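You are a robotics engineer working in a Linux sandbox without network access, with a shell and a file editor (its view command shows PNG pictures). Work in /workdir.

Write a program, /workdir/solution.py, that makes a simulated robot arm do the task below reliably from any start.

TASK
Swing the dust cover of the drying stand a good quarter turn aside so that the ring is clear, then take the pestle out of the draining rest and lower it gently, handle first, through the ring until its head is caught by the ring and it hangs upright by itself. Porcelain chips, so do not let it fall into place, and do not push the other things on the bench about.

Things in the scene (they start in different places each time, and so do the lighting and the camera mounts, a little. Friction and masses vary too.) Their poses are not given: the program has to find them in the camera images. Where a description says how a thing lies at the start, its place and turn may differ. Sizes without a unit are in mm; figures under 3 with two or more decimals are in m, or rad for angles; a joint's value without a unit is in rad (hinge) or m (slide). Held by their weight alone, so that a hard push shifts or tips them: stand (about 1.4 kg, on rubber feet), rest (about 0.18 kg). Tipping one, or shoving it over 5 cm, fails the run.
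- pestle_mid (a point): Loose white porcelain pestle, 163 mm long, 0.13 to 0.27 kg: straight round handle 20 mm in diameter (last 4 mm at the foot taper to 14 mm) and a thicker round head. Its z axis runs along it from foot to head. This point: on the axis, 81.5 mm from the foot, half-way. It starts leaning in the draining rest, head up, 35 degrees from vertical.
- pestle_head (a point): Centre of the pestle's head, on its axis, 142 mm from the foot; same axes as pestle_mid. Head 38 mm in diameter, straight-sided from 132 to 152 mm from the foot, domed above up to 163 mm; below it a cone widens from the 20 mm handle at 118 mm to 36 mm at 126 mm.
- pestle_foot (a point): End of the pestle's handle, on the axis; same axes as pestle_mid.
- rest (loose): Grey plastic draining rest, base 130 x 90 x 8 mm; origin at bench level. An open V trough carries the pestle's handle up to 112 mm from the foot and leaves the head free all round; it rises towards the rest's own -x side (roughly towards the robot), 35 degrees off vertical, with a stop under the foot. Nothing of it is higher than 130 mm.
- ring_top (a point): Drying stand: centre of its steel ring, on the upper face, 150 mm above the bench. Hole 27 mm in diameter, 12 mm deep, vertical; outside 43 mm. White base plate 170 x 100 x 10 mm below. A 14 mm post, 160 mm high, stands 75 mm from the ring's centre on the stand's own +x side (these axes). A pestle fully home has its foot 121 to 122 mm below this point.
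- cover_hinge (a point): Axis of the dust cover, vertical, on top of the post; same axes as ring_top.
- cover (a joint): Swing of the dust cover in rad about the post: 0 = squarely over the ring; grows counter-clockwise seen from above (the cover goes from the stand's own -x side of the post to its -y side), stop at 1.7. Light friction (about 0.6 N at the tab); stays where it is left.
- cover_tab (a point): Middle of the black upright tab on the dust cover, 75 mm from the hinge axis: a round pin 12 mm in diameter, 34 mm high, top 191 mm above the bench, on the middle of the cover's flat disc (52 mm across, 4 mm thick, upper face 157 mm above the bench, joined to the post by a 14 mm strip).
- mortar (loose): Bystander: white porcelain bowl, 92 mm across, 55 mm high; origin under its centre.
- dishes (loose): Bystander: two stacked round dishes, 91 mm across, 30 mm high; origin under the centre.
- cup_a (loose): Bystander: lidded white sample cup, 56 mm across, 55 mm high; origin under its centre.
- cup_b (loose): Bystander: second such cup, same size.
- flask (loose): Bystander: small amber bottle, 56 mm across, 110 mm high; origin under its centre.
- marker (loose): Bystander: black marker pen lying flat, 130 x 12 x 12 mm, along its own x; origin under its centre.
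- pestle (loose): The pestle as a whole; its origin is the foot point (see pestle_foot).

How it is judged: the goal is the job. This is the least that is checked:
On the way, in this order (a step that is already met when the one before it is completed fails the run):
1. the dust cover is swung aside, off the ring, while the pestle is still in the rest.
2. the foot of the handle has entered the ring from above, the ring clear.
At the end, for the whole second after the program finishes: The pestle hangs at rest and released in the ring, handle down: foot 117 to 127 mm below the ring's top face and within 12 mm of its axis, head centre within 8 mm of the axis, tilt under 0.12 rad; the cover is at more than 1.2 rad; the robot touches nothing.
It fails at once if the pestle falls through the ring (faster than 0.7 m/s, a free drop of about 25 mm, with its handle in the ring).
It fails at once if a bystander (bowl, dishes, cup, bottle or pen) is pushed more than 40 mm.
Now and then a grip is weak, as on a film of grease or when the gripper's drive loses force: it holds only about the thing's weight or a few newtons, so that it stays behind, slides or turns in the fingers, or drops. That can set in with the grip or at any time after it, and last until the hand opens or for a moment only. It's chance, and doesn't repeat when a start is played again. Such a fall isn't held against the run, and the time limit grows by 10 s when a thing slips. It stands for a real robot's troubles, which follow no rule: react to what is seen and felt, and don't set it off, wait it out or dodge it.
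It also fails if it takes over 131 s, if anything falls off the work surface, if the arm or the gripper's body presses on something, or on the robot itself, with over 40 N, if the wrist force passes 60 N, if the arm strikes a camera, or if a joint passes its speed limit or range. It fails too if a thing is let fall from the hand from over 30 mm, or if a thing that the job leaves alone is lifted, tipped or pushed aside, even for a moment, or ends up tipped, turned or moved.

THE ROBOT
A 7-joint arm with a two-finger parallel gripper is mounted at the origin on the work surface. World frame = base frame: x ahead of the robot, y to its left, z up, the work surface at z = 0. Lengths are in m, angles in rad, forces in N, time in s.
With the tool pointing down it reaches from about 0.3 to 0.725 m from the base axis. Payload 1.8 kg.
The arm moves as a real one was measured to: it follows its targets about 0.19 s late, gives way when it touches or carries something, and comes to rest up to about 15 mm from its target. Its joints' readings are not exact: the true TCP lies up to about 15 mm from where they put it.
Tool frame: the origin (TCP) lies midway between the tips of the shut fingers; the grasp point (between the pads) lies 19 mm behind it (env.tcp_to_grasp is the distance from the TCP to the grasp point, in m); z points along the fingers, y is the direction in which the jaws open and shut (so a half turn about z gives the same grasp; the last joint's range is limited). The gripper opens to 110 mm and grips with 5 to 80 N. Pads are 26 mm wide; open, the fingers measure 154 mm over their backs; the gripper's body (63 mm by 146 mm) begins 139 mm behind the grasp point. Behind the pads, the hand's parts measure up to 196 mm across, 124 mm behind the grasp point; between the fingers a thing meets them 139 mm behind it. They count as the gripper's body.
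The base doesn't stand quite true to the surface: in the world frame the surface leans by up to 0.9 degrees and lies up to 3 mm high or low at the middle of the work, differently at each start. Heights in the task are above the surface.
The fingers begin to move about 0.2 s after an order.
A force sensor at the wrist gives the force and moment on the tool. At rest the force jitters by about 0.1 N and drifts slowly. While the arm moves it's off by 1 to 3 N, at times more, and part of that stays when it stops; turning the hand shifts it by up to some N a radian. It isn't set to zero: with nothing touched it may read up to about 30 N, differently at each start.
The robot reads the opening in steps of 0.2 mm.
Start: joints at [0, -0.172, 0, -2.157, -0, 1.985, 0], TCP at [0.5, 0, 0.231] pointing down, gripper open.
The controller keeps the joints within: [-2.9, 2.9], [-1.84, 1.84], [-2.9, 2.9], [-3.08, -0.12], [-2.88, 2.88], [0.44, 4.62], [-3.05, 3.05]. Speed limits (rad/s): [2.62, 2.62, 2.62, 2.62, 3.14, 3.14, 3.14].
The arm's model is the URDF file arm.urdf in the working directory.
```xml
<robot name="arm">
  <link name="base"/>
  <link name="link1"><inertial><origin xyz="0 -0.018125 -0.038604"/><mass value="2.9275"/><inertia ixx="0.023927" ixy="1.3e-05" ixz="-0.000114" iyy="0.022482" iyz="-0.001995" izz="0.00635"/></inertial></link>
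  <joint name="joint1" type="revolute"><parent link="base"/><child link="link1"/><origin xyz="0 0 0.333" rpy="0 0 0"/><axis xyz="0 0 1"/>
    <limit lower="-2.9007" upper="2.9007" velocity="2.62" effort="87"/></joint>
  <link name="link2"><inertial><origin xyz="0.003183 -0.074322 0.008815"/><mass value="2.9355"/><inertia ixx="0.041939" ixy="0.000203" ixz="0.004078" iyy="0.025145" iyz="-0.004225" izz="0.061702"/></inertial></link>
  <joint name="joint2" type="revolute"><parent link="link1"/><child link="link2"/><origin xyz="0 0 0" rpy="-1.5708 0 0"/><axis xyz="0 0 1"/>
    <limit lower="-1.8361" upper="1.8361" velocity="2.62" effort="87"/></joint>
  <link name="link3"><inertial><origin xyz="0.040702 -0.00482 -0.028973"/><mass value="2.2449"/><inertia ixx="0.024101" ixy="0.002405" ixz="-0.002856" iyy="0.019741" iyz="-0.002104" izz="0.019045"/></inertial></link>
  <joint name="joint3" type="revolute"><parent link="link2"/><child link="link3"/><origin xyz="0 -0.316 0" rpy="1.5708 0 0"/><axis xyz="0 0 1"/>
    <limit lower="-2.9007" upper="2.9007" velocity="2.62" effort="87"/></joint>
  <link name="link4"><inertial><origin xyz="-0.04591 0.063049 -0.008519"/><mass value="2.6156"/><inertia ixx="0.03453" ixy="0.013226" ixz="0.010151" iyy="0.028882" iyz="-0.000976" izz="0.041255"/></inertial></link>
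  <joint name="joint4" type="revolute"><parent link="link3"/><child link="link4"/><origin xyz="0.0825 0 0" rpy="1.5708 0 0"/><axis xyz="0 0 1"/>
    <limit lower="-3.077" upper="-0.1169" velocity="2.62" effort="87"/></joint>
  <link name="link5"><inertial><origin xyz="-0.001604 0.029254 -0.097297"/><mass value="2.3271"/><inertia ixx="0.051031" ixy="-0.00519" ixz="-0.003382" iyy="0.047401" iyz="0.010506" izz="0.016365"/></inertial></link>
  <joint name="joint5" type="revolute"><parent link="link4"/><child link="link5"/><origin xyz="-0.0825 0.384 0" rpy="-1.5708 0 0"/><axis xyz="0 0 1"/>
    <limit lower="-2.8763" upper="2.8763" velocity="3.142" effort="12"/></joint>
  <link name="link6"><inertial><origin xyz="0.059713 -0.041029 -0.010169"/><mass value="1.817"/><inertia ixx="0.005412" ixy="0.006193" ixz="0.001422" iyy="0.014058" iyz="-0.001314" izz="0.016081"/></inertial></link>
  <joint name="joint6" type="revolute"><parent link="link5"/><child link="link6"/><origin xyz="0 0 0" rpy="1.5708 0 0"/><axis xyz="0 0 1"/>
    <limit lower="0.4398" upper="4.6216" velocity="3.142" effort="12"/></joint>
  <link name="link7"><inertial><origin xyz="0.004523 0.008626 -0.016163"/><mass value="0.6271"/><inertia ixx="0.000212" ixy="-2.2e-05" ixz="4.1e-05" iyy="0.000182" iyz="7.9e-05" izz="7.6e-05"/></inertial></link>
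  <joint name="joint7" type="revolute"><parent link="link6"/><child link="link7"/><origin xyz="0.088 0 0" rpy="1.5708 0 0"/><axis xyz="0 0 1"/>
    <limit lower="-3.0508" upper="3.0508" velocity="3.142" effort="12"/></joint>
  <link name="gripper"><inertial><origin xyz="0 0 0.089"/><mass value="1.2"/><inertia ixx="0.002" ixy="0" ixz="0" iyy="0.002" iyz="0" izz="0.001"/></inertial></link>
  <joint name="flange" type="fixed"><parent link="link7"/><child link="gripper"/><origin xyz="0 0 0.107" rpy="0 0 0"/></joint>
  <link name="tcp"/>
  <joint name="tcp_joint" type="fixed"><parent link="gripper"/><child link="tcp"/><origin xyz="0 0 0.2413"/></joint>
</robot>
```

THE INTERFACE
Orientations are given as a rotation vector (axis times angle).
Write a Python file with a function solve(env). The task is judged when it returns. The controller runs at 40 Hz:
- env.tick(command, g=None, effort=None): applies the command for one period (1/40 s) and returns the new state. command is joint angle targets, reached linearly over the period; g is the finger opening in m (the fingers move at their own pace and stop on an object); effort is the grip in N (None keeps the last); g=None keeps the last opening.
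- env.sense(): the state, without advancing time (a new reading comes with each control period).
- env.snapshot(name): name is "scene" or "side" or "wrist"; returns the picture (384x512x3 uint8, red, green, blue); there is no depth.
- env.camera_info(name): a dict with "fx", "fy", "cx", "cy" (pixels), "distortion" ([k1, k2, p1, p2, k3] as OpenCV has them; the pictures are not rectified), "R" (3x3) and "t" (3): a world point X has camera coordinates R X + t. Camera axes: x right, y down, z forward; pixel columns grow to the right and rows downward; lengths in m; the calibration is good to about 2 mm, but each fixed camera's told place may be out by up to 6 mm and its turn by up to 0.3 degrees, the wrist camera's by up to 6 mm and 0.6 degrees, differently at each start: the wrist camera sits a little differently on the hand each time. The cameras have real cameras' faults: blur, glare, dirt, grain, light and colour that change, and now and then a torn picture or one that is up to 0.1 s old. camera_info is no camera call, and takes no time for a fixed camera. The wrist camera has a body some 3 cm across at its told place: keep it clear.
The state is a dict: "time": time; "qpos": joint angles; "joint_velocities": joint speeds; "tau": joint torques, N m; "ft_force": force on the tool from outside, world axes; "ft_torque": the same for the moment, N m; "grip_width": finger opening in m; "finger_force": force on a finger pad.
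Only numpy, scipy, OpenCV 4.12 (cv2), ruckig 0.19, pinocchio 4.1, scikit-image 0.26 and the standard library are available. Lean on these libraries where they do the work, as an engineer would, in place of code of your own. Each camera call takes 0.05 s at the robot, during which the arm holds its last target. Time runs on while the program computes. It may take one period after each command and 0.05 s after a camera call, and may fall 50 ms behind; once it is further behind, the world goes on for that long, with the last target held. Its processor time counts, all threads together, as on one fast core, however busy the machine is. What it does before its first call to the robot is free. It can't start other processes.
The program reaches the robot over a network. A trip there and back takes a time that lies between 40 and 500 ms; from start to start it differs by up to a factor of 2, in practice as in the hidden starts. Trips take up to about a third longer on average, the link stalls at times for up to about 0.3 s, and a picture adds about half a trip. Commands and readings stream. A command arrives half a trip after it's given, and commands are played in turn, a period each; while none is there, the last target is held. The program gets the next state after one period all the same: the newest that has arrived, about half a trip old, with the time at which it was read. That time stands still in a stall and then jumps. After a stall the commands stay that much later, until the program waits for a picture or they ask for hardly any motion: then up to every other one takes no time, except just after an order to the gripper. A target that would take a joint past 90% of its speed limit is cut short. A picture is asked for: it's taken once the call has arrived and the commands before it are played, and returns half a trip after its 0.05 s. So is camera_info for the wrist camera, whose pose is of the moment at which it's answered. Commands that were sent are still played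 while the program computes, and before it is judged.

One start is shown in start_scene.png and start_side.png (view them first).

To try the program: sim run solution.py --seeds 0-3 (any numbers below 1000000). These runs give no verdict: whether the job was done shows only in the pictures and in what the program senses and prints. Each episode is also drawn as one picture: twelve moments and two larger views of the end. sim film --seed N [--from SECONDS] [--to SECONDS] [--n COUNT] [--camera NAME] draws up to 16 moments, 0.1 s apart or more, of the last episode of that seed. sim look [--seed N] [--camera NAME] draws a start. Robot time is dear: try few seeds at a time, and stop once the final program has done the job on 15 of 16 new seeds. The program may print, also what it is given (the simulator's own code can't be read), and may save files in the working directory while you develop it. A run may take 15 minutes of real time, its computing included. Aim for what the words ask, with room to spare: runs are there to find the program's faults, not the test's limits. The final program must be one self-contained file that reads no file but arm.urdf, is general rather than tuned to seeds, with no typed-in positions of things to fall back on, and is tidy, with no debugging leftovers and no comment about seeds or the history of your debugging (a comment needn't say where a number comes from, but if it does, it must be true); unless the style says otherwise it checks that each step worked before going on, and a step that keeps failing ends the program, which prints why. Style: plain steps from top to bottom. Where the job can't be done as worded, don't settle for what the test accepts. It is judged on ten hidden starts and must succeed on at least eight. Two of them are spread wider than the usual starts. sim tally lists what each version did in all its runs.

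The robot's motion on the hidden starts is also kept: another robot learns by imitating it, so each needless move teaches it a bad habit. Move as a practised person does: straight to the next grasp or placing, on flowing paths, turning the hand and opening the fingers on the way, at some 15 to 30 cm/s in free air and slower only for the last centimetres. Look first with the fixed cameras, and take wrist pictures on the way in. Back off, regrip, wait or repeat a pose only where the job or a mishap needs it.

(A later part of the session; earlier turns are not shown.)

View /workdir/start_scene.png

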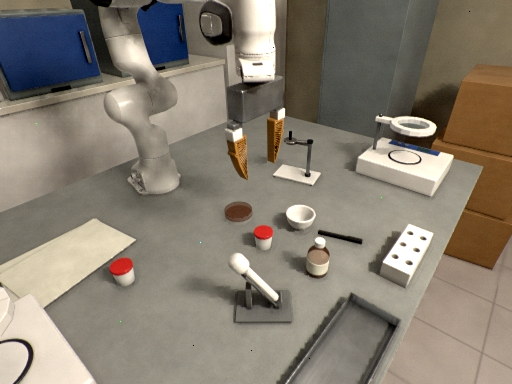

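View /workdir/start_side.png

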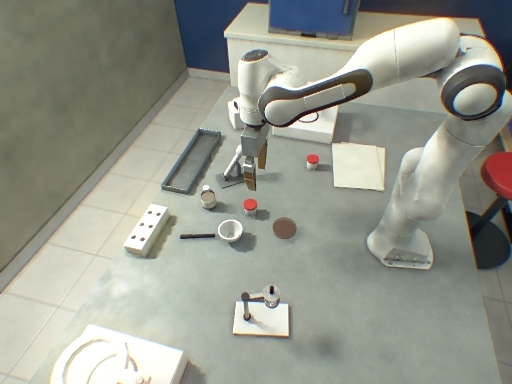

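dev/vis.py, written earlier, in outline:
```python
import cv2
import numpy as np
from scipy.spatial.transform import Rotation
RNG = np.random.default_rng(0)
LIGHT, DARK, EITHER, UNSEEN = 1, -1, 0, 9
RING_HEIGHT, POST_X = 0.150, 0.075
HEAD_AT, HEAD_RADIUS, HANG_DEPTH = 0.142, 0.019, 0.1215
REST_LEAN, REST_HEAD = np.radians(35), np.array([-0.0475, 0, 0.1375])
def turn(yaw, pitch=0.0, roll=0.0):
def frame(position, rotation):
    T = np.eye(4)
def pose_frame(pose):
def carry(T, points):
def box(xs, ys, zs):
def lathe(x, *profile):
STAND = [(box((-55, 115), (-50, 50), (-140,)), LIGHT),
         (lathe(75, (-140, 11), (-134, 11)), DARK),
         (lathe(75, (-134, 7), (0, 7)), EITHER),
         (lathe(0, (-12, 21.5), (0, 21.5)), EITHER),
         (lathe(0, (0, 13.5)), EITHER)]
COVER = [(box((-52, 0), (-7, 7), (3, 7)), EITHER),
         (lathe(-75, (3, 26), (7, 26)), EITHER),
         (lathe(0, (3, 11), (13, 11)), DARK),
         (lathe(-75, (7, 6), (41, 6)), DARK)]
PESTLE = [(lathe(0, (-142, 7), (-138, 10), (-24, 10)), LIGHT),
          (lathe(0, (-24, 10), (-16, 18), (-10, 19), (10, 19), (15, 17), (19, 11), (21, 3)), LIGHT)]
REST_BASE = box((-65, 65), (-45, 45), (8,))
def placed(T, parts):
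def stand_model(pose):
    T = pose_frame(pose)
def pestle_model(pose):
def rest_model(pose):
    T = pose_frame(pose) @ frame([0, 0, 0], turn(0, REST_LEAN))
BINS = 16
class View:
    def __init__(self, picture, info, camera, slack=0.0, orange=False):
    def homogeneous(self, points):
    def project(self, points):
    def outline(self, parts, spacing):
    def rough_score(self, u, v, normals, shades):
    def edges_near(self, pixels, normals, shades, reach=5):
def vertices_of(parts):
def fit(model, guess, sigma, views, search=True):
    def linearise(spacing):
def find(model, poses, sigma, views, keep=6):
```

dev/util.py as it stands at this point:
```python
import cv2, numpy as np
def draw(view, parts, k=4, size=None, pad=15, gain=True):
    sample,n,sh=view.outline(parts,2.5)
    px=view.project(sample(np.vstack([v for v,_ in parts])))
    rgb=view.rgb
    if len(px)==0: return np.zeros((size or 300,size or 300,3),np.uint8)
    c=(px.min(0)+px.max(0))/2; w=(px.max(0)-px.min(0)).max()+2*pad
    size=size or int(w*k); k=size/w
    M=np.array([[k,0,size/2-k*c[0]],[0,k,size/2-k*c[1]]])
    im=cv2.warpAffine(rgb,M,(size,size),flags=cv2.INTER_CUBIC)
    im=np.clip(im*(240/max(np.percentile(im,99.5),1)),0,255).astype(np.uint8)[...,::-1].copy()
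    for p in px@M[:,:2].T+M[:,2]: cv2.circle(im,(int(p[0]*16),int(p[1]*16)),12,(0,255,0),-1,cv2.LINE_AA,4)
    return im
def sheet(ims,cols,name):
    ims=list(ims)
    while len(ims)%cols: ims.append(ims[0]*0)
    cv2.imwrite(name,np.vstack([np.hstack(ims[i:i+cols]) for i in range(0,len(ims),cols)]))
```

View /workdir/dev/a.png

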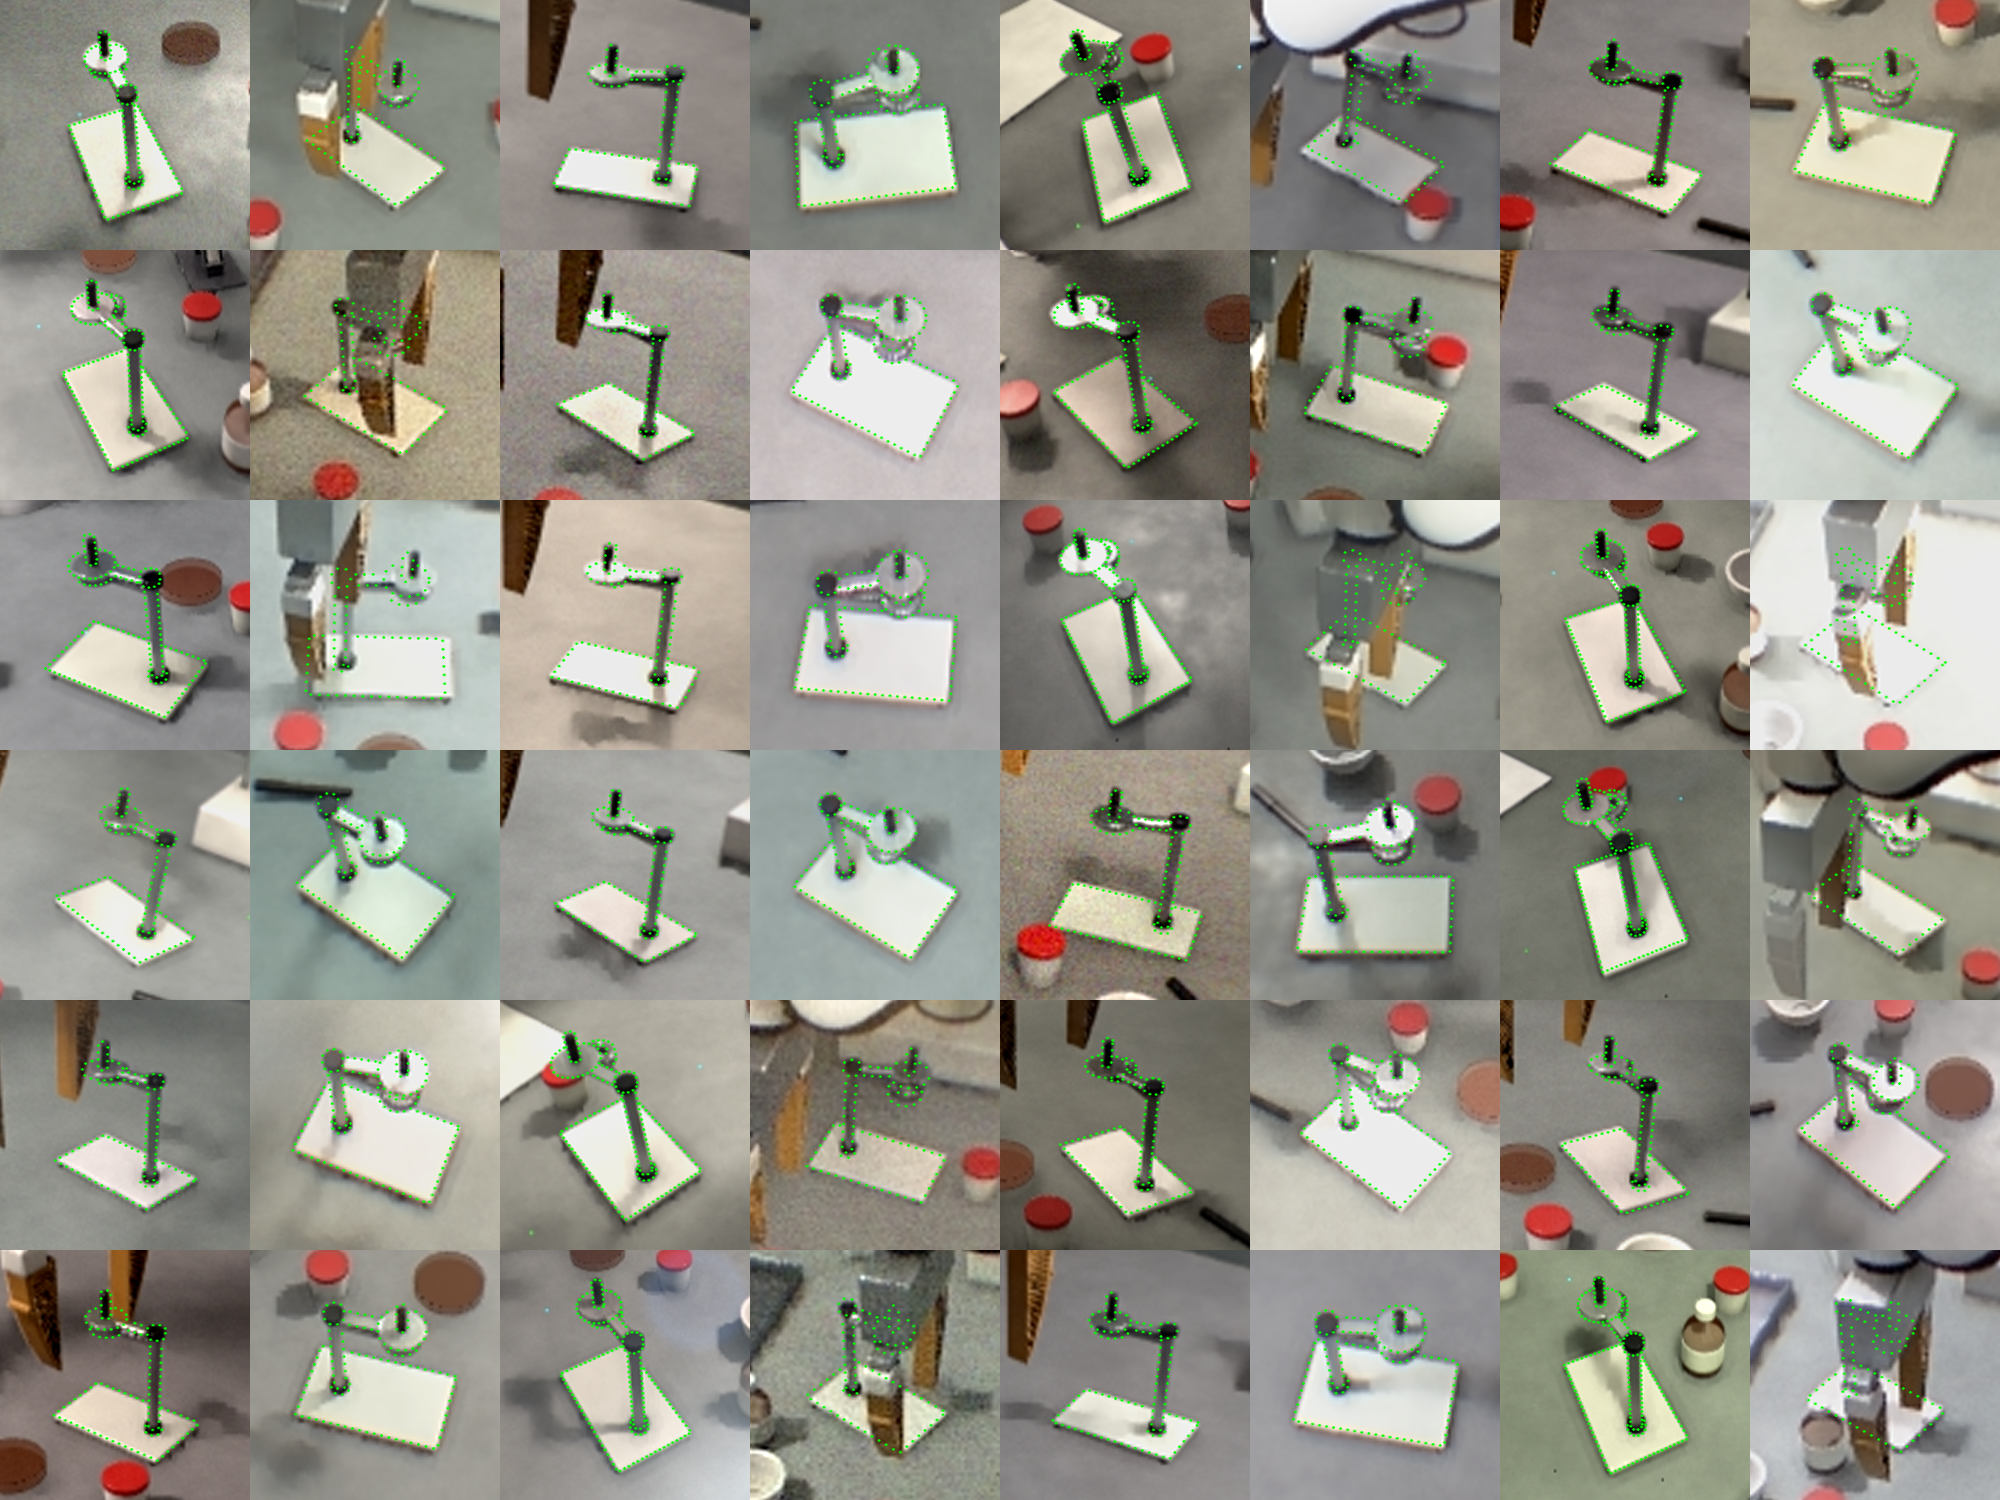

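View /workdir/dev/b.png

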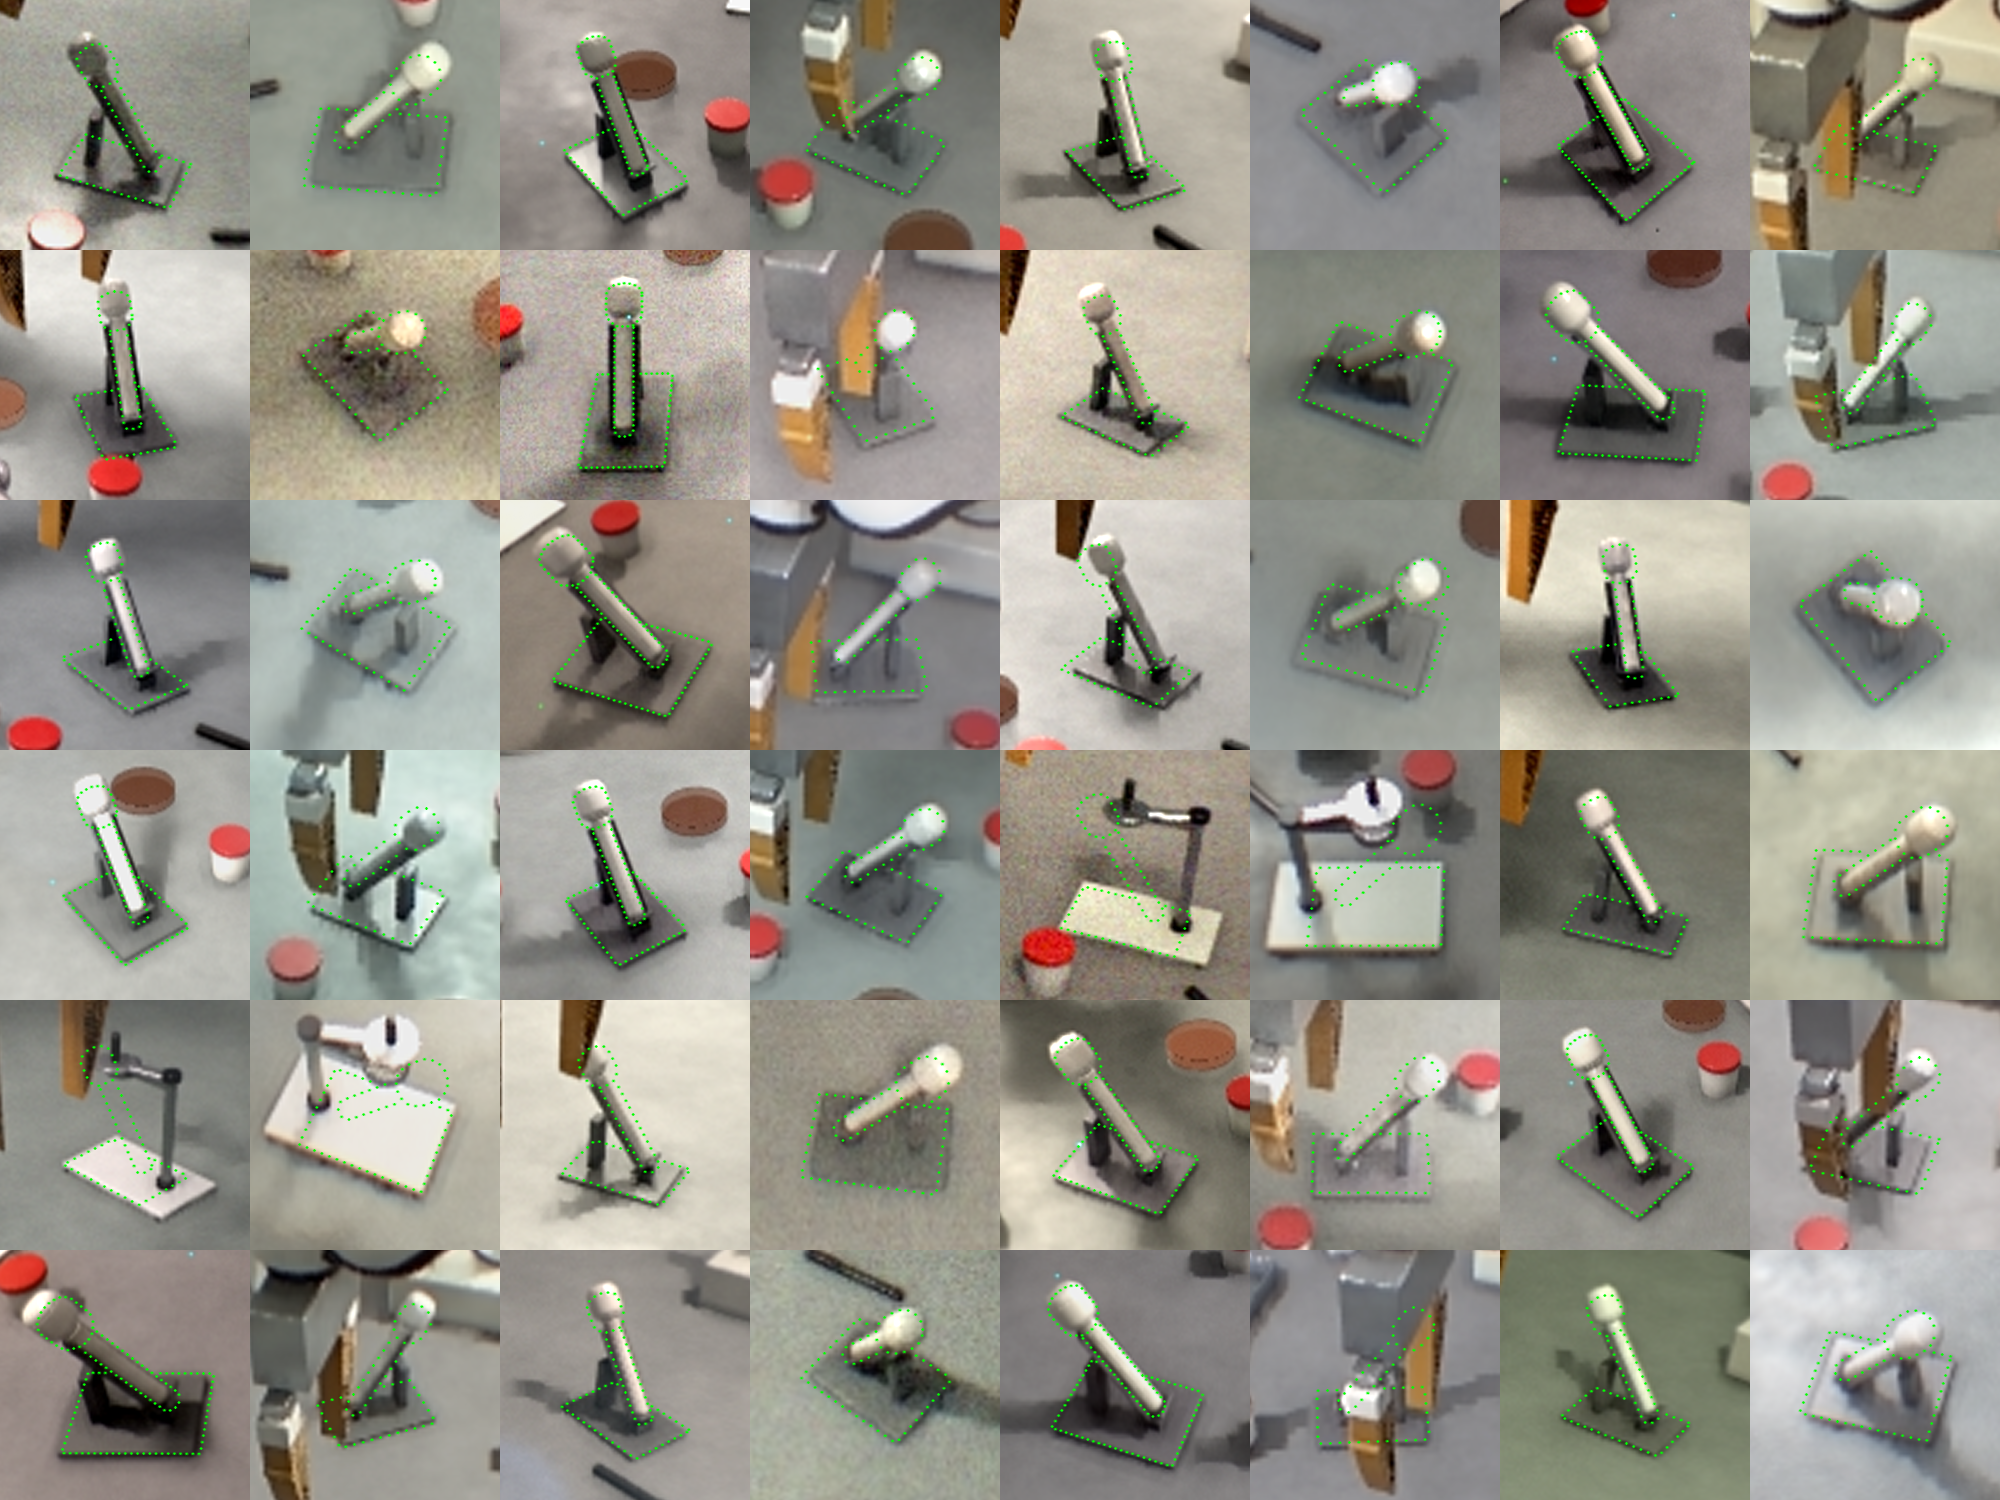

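```bash
cd /workdir; cat > dev/t2.py <<'E'
import os; os.environ['OPENBLAS_NUM_THREADS']='1'
import pickle,time
from vis import *; from util import *
np.set_printoptions(precision=2,suppress=True,linewidth=200)
MOUNT=np.array([[-0.0006,-0.97479,-0.22313,0.07332],[1,-0.00052,-0.00039,0.01426],[0.00027,-0.22313,0.97479,-0.22095],[0,0,0,1]])
def fing(w,d):
    hw,z0,y0,b0,b1,b2,b3,xo=d
    prof=[(y0,z0),(y0,-100),(b0,z0),(b1,-30),(b2,-60),(b3,-100)]
    P=[(np.array([(x+xo,s*(w*500+y),z) for x in(-hw,hw) for y,z in prof])/1000,LIGHT) for s in(-1,1)]
    return P+[(box((-35,35),(-100,100),(-160,-110)),UNSEEN)]+[(box((0,20),(s*(w*500+15),s*(w*500+40)),(-62,-110)),UNSEEN) for s in (-1,1)]
def model(p,w,d):
    T=MOUNT@pose_frame(p)@np.linalg.inv(MOUNT)
    return placed(T,fing(w,d))
d=np.array([13,0,0,1,12,19,25,0.])
Ds=[pickle.load(open(f'data/p0_s{s}.pkl','rb')) for s in range(24)]
V=[View(D['wrist'],D['wrist_i'],MOUNT,orange=True) for D in Ds]
S=np.r_[[.004]*3,[.005]*3]
for it in range(5):
    P=[fit(lambda p:model(p,.1105,d),np.zeros(6),S,[v]) for v in V]
    R=np.array([fit(lambda p:model(p[:6],.1105,p[6:]),np.r_[p[0],d],np.r_[S/3,.7,1e-3,1e-3,1,2,2,2,1e-3],[v],search=False)[0] for v,p in zip(V,P)])
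    d=np.median(R[:,6:],0); print(d,R[:,6:].std(0), np.mean([p[1]/p[2] for p in P]))
A=np.array([p[0] for p in P])*1e3; print(np.c_[A,[p[1]/p[2] for p in P]]); print(A.mean(0),A.std(0))
sheet([draw(v,model(p[0],.1105,d),size=660)[170:490] for v,p in zip(V[:12],P)],3,'dev/a.png')
E
python dev/t2.py
cat > dev/t3.py <<'E'
import os; os.environ['OPENBLAS_NUM_THREADS']='1'
import pickle,time
from vis import *; from util import *
np.set_printoptions(precision=1,suppress=True,linewidth=200)
res=pickle.load(open('data/res0.pkl','rb'))
def model(p,d):
    hx,hz,sx,sw,st,sh,tw,td=d
    T=pose_frame(p); B=T@frame([0,0,0],turn(0,REST_LEAN))@frame(-np.array([hx,0,hz])/1e3,np.eye(3))
    return placed(B,[(box((-65,65),(-45,45),(0,8)),DARK),(box((sx-st,sx+st),(-sw,sw),(8,sh)),DARK)])+placed(T,[(box((-td,-td+3),(-tw,tw),(-146,-30)),DARK)])+pestle_model(p)
d=np.array([-50,143,-35,12,4,70,16,3.])
ss=[s for s in range(24) if s not in(14,16)]
V={}
for s in ss:
    D=pickle.load(open(f'data/p0_s{s}.pkl','rb')); V[s]=[View(D[c],D[c+'_i'],camera_frame(D[c+'_i']),1.2) for c in ('scene','side')]
S=np.array([.006,.006,.003,.05,.006,.006])
for it in range(6):
    R=[fit(lambda p:model(p[:6],p[6:]),np.r_[res[s][1][:2],d[1]/1e3,res[s][1][3],-REST_LEAN,0,d],np.r_[S,3,3,4,2,1,5,2,2],V[s]) for s in ss]
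    X=np.array([r[0] for r in R]); d=np.median(X[:,6:],0); print(d,X[:,6:].std(0),np.median(X[:,2])*1e3,100*np.mean([r[1].sum()/r[2].sum() for r in R]))
sheet([draw(v,model(x[:6],x[6:]),size=330) for s,x in zip(ss[:12],X) for v in V[s]],6,'dev/b.png')
E
python dev/t3.py
```

View /workdir/dev/a.png

View /workdir/dev/b.png

```text
[12.95 -0.   -0.    0.48 13.8  21.01 25.   -0.  ] [0.02 0.   0.   0.25 0.64 1.01 0.   0.  ] 0.5417012253239362
[12.94 -0.   -0.    0.26 14.24 22.8  25.   -0.  ] [0.02 0.   0.   0.18 0.59 0.72 0.   0.  ] 0.6367032566719191
[12.94 -0.   -0.    0.15 14.23 23.87 25.   -0.  ] [0.02 0.   0.   0.15 0.53 0.71 0.   0.  ] 0.6652661827483958
[12.95 -0.   -0.    0.11 14.18 24.68 25.   -0.  ] [0.03 0.   0.   0.12 0.53 0.64 0.   0.  ] 0.6726239556898023
[12.95 -0.   -0.    0.1  14.09 25.24 25.   -0.  ] [0.04 0.   0.   0.12 0.57 0.64 0.   0.  ] 0.6758805077683752
[[ 0.63  3.03 -2.67 -7.79 -1.08 -4.57  0.74]
 [-4.47  2.48 -1.91 -3.13 -1.73 -4.36  0.69]
 [ 0.67  2.9   0.59  0.2  -0.36 -5.72  0.68]
 [-0.64  1.15 -4.19 -4.81 -1.13 -0.49  0.62]
 [-0.11 -1.22  2.67 -5.9  -1.04  0.41  0.67]
 [ 0.65 -3.6  -0.08  1.25  0.6   1.66  0.72]
 [ 1.02  1.8  -5.92 -3.59 -0.26 -2.36  0.72]
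 [-1.58  1.55 -4.27 -8.29 -2.05 -0.4   0.7 ]
 [-1.8   1.82 -2.66  3.15 -0.65 -3.32  0.71]
 [ 1.51  0.19 -2.05 -0.08  0.62 -1.47  0.58]
 [-4.17  3.29  1.33 -4.66 -2.49 -1.09  0.69]
 [ 1.72  4.65  1.05  1.46  1.56 -1.52  0.74]
 [-1.16 -0.05 -6.24 -0.26 -0.65 -0.4   0.7 ]
 [ 2.44  1.68 -4.73  2.93  1.94  0.78  0.71]
 [ 0.49  3.16 -2.1  -1.47  0.06 -0.91  0.71]
 [-5.55  0.87 -6.11  2.26 -1.5  -2.7   0.68]
 [-0.89  4.32 -4.39  0.66 -0.52 -2.4   0.74]
 [-1.27 -1.29 -5.7   5.03  0.34  0.93  0.69]
 [ 0.02  3.02 -3.58  1.36  0.18 -1.66  0.17]
 [-3.21  1.43 -1.69  1.25 -1.35 -0.55  0.72]
 [-0.28  1.33 -5.03 -2.44 -0.55 -2.12  0.76]
 [ 0.17 -0.62 -3.57 -0.78  0.03  0.36  0.71]
 [ 0.23  2.2   1.07 -6.18 -0.65  0.62  0.62]
 [ 0.24  3.33 -6.05  4.39  1.22 -1.77  0.76]]
[-0.64  1.56 -2.76 -1.06 -0.39 -1.38] [1.96 1.89 2.64 3.7  1.08 1.82]
[-49.3 146.5 -35.3  12.6   4.3  70.2  16.8   3.1] [1.9 1.3 1.8 0.8 0.4 1.5 0.6 0.7] 144.02897875636705 44.352218014159654
[-49.9 148.5 -35.   12.8   4.4  70.2  17.5   3.3] [1.5 1.5 1.5 0.7 0.4 1.6 0.8 1.2] 146.48591936008114 45.531625568162156
[-50.  149.5 -34.8  12.9   4.6  70.2  17.8   3.4] [1.4 1.5 1.4 0.7 0.3 1.5 0.9 0.8] 147.72516031194533 45.88337828323315
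[-49.9 150.2 -34.6  13.    4.7  70.3  17.9   3.6] [1.4 1.5 1.4 0.7 0.3 1.5 1.  0.9] 148.47879286505528 45.92917522520864
[-49.8 150.5 -34.5  13.    4.8  70.4  18.    3.7] [1.4 1.4 1.3 0.7 0.3 1.4 1.  0.9] 149.0135464923329 45.96952986162719
[-49.8 150.7 -34.4  12.9   4.8  70.5  18.    3.8] [1.4 1.4 1.4 0.7 0.3 1.5 1.  0.9] 149.26127877763975 45.90486675066412
```

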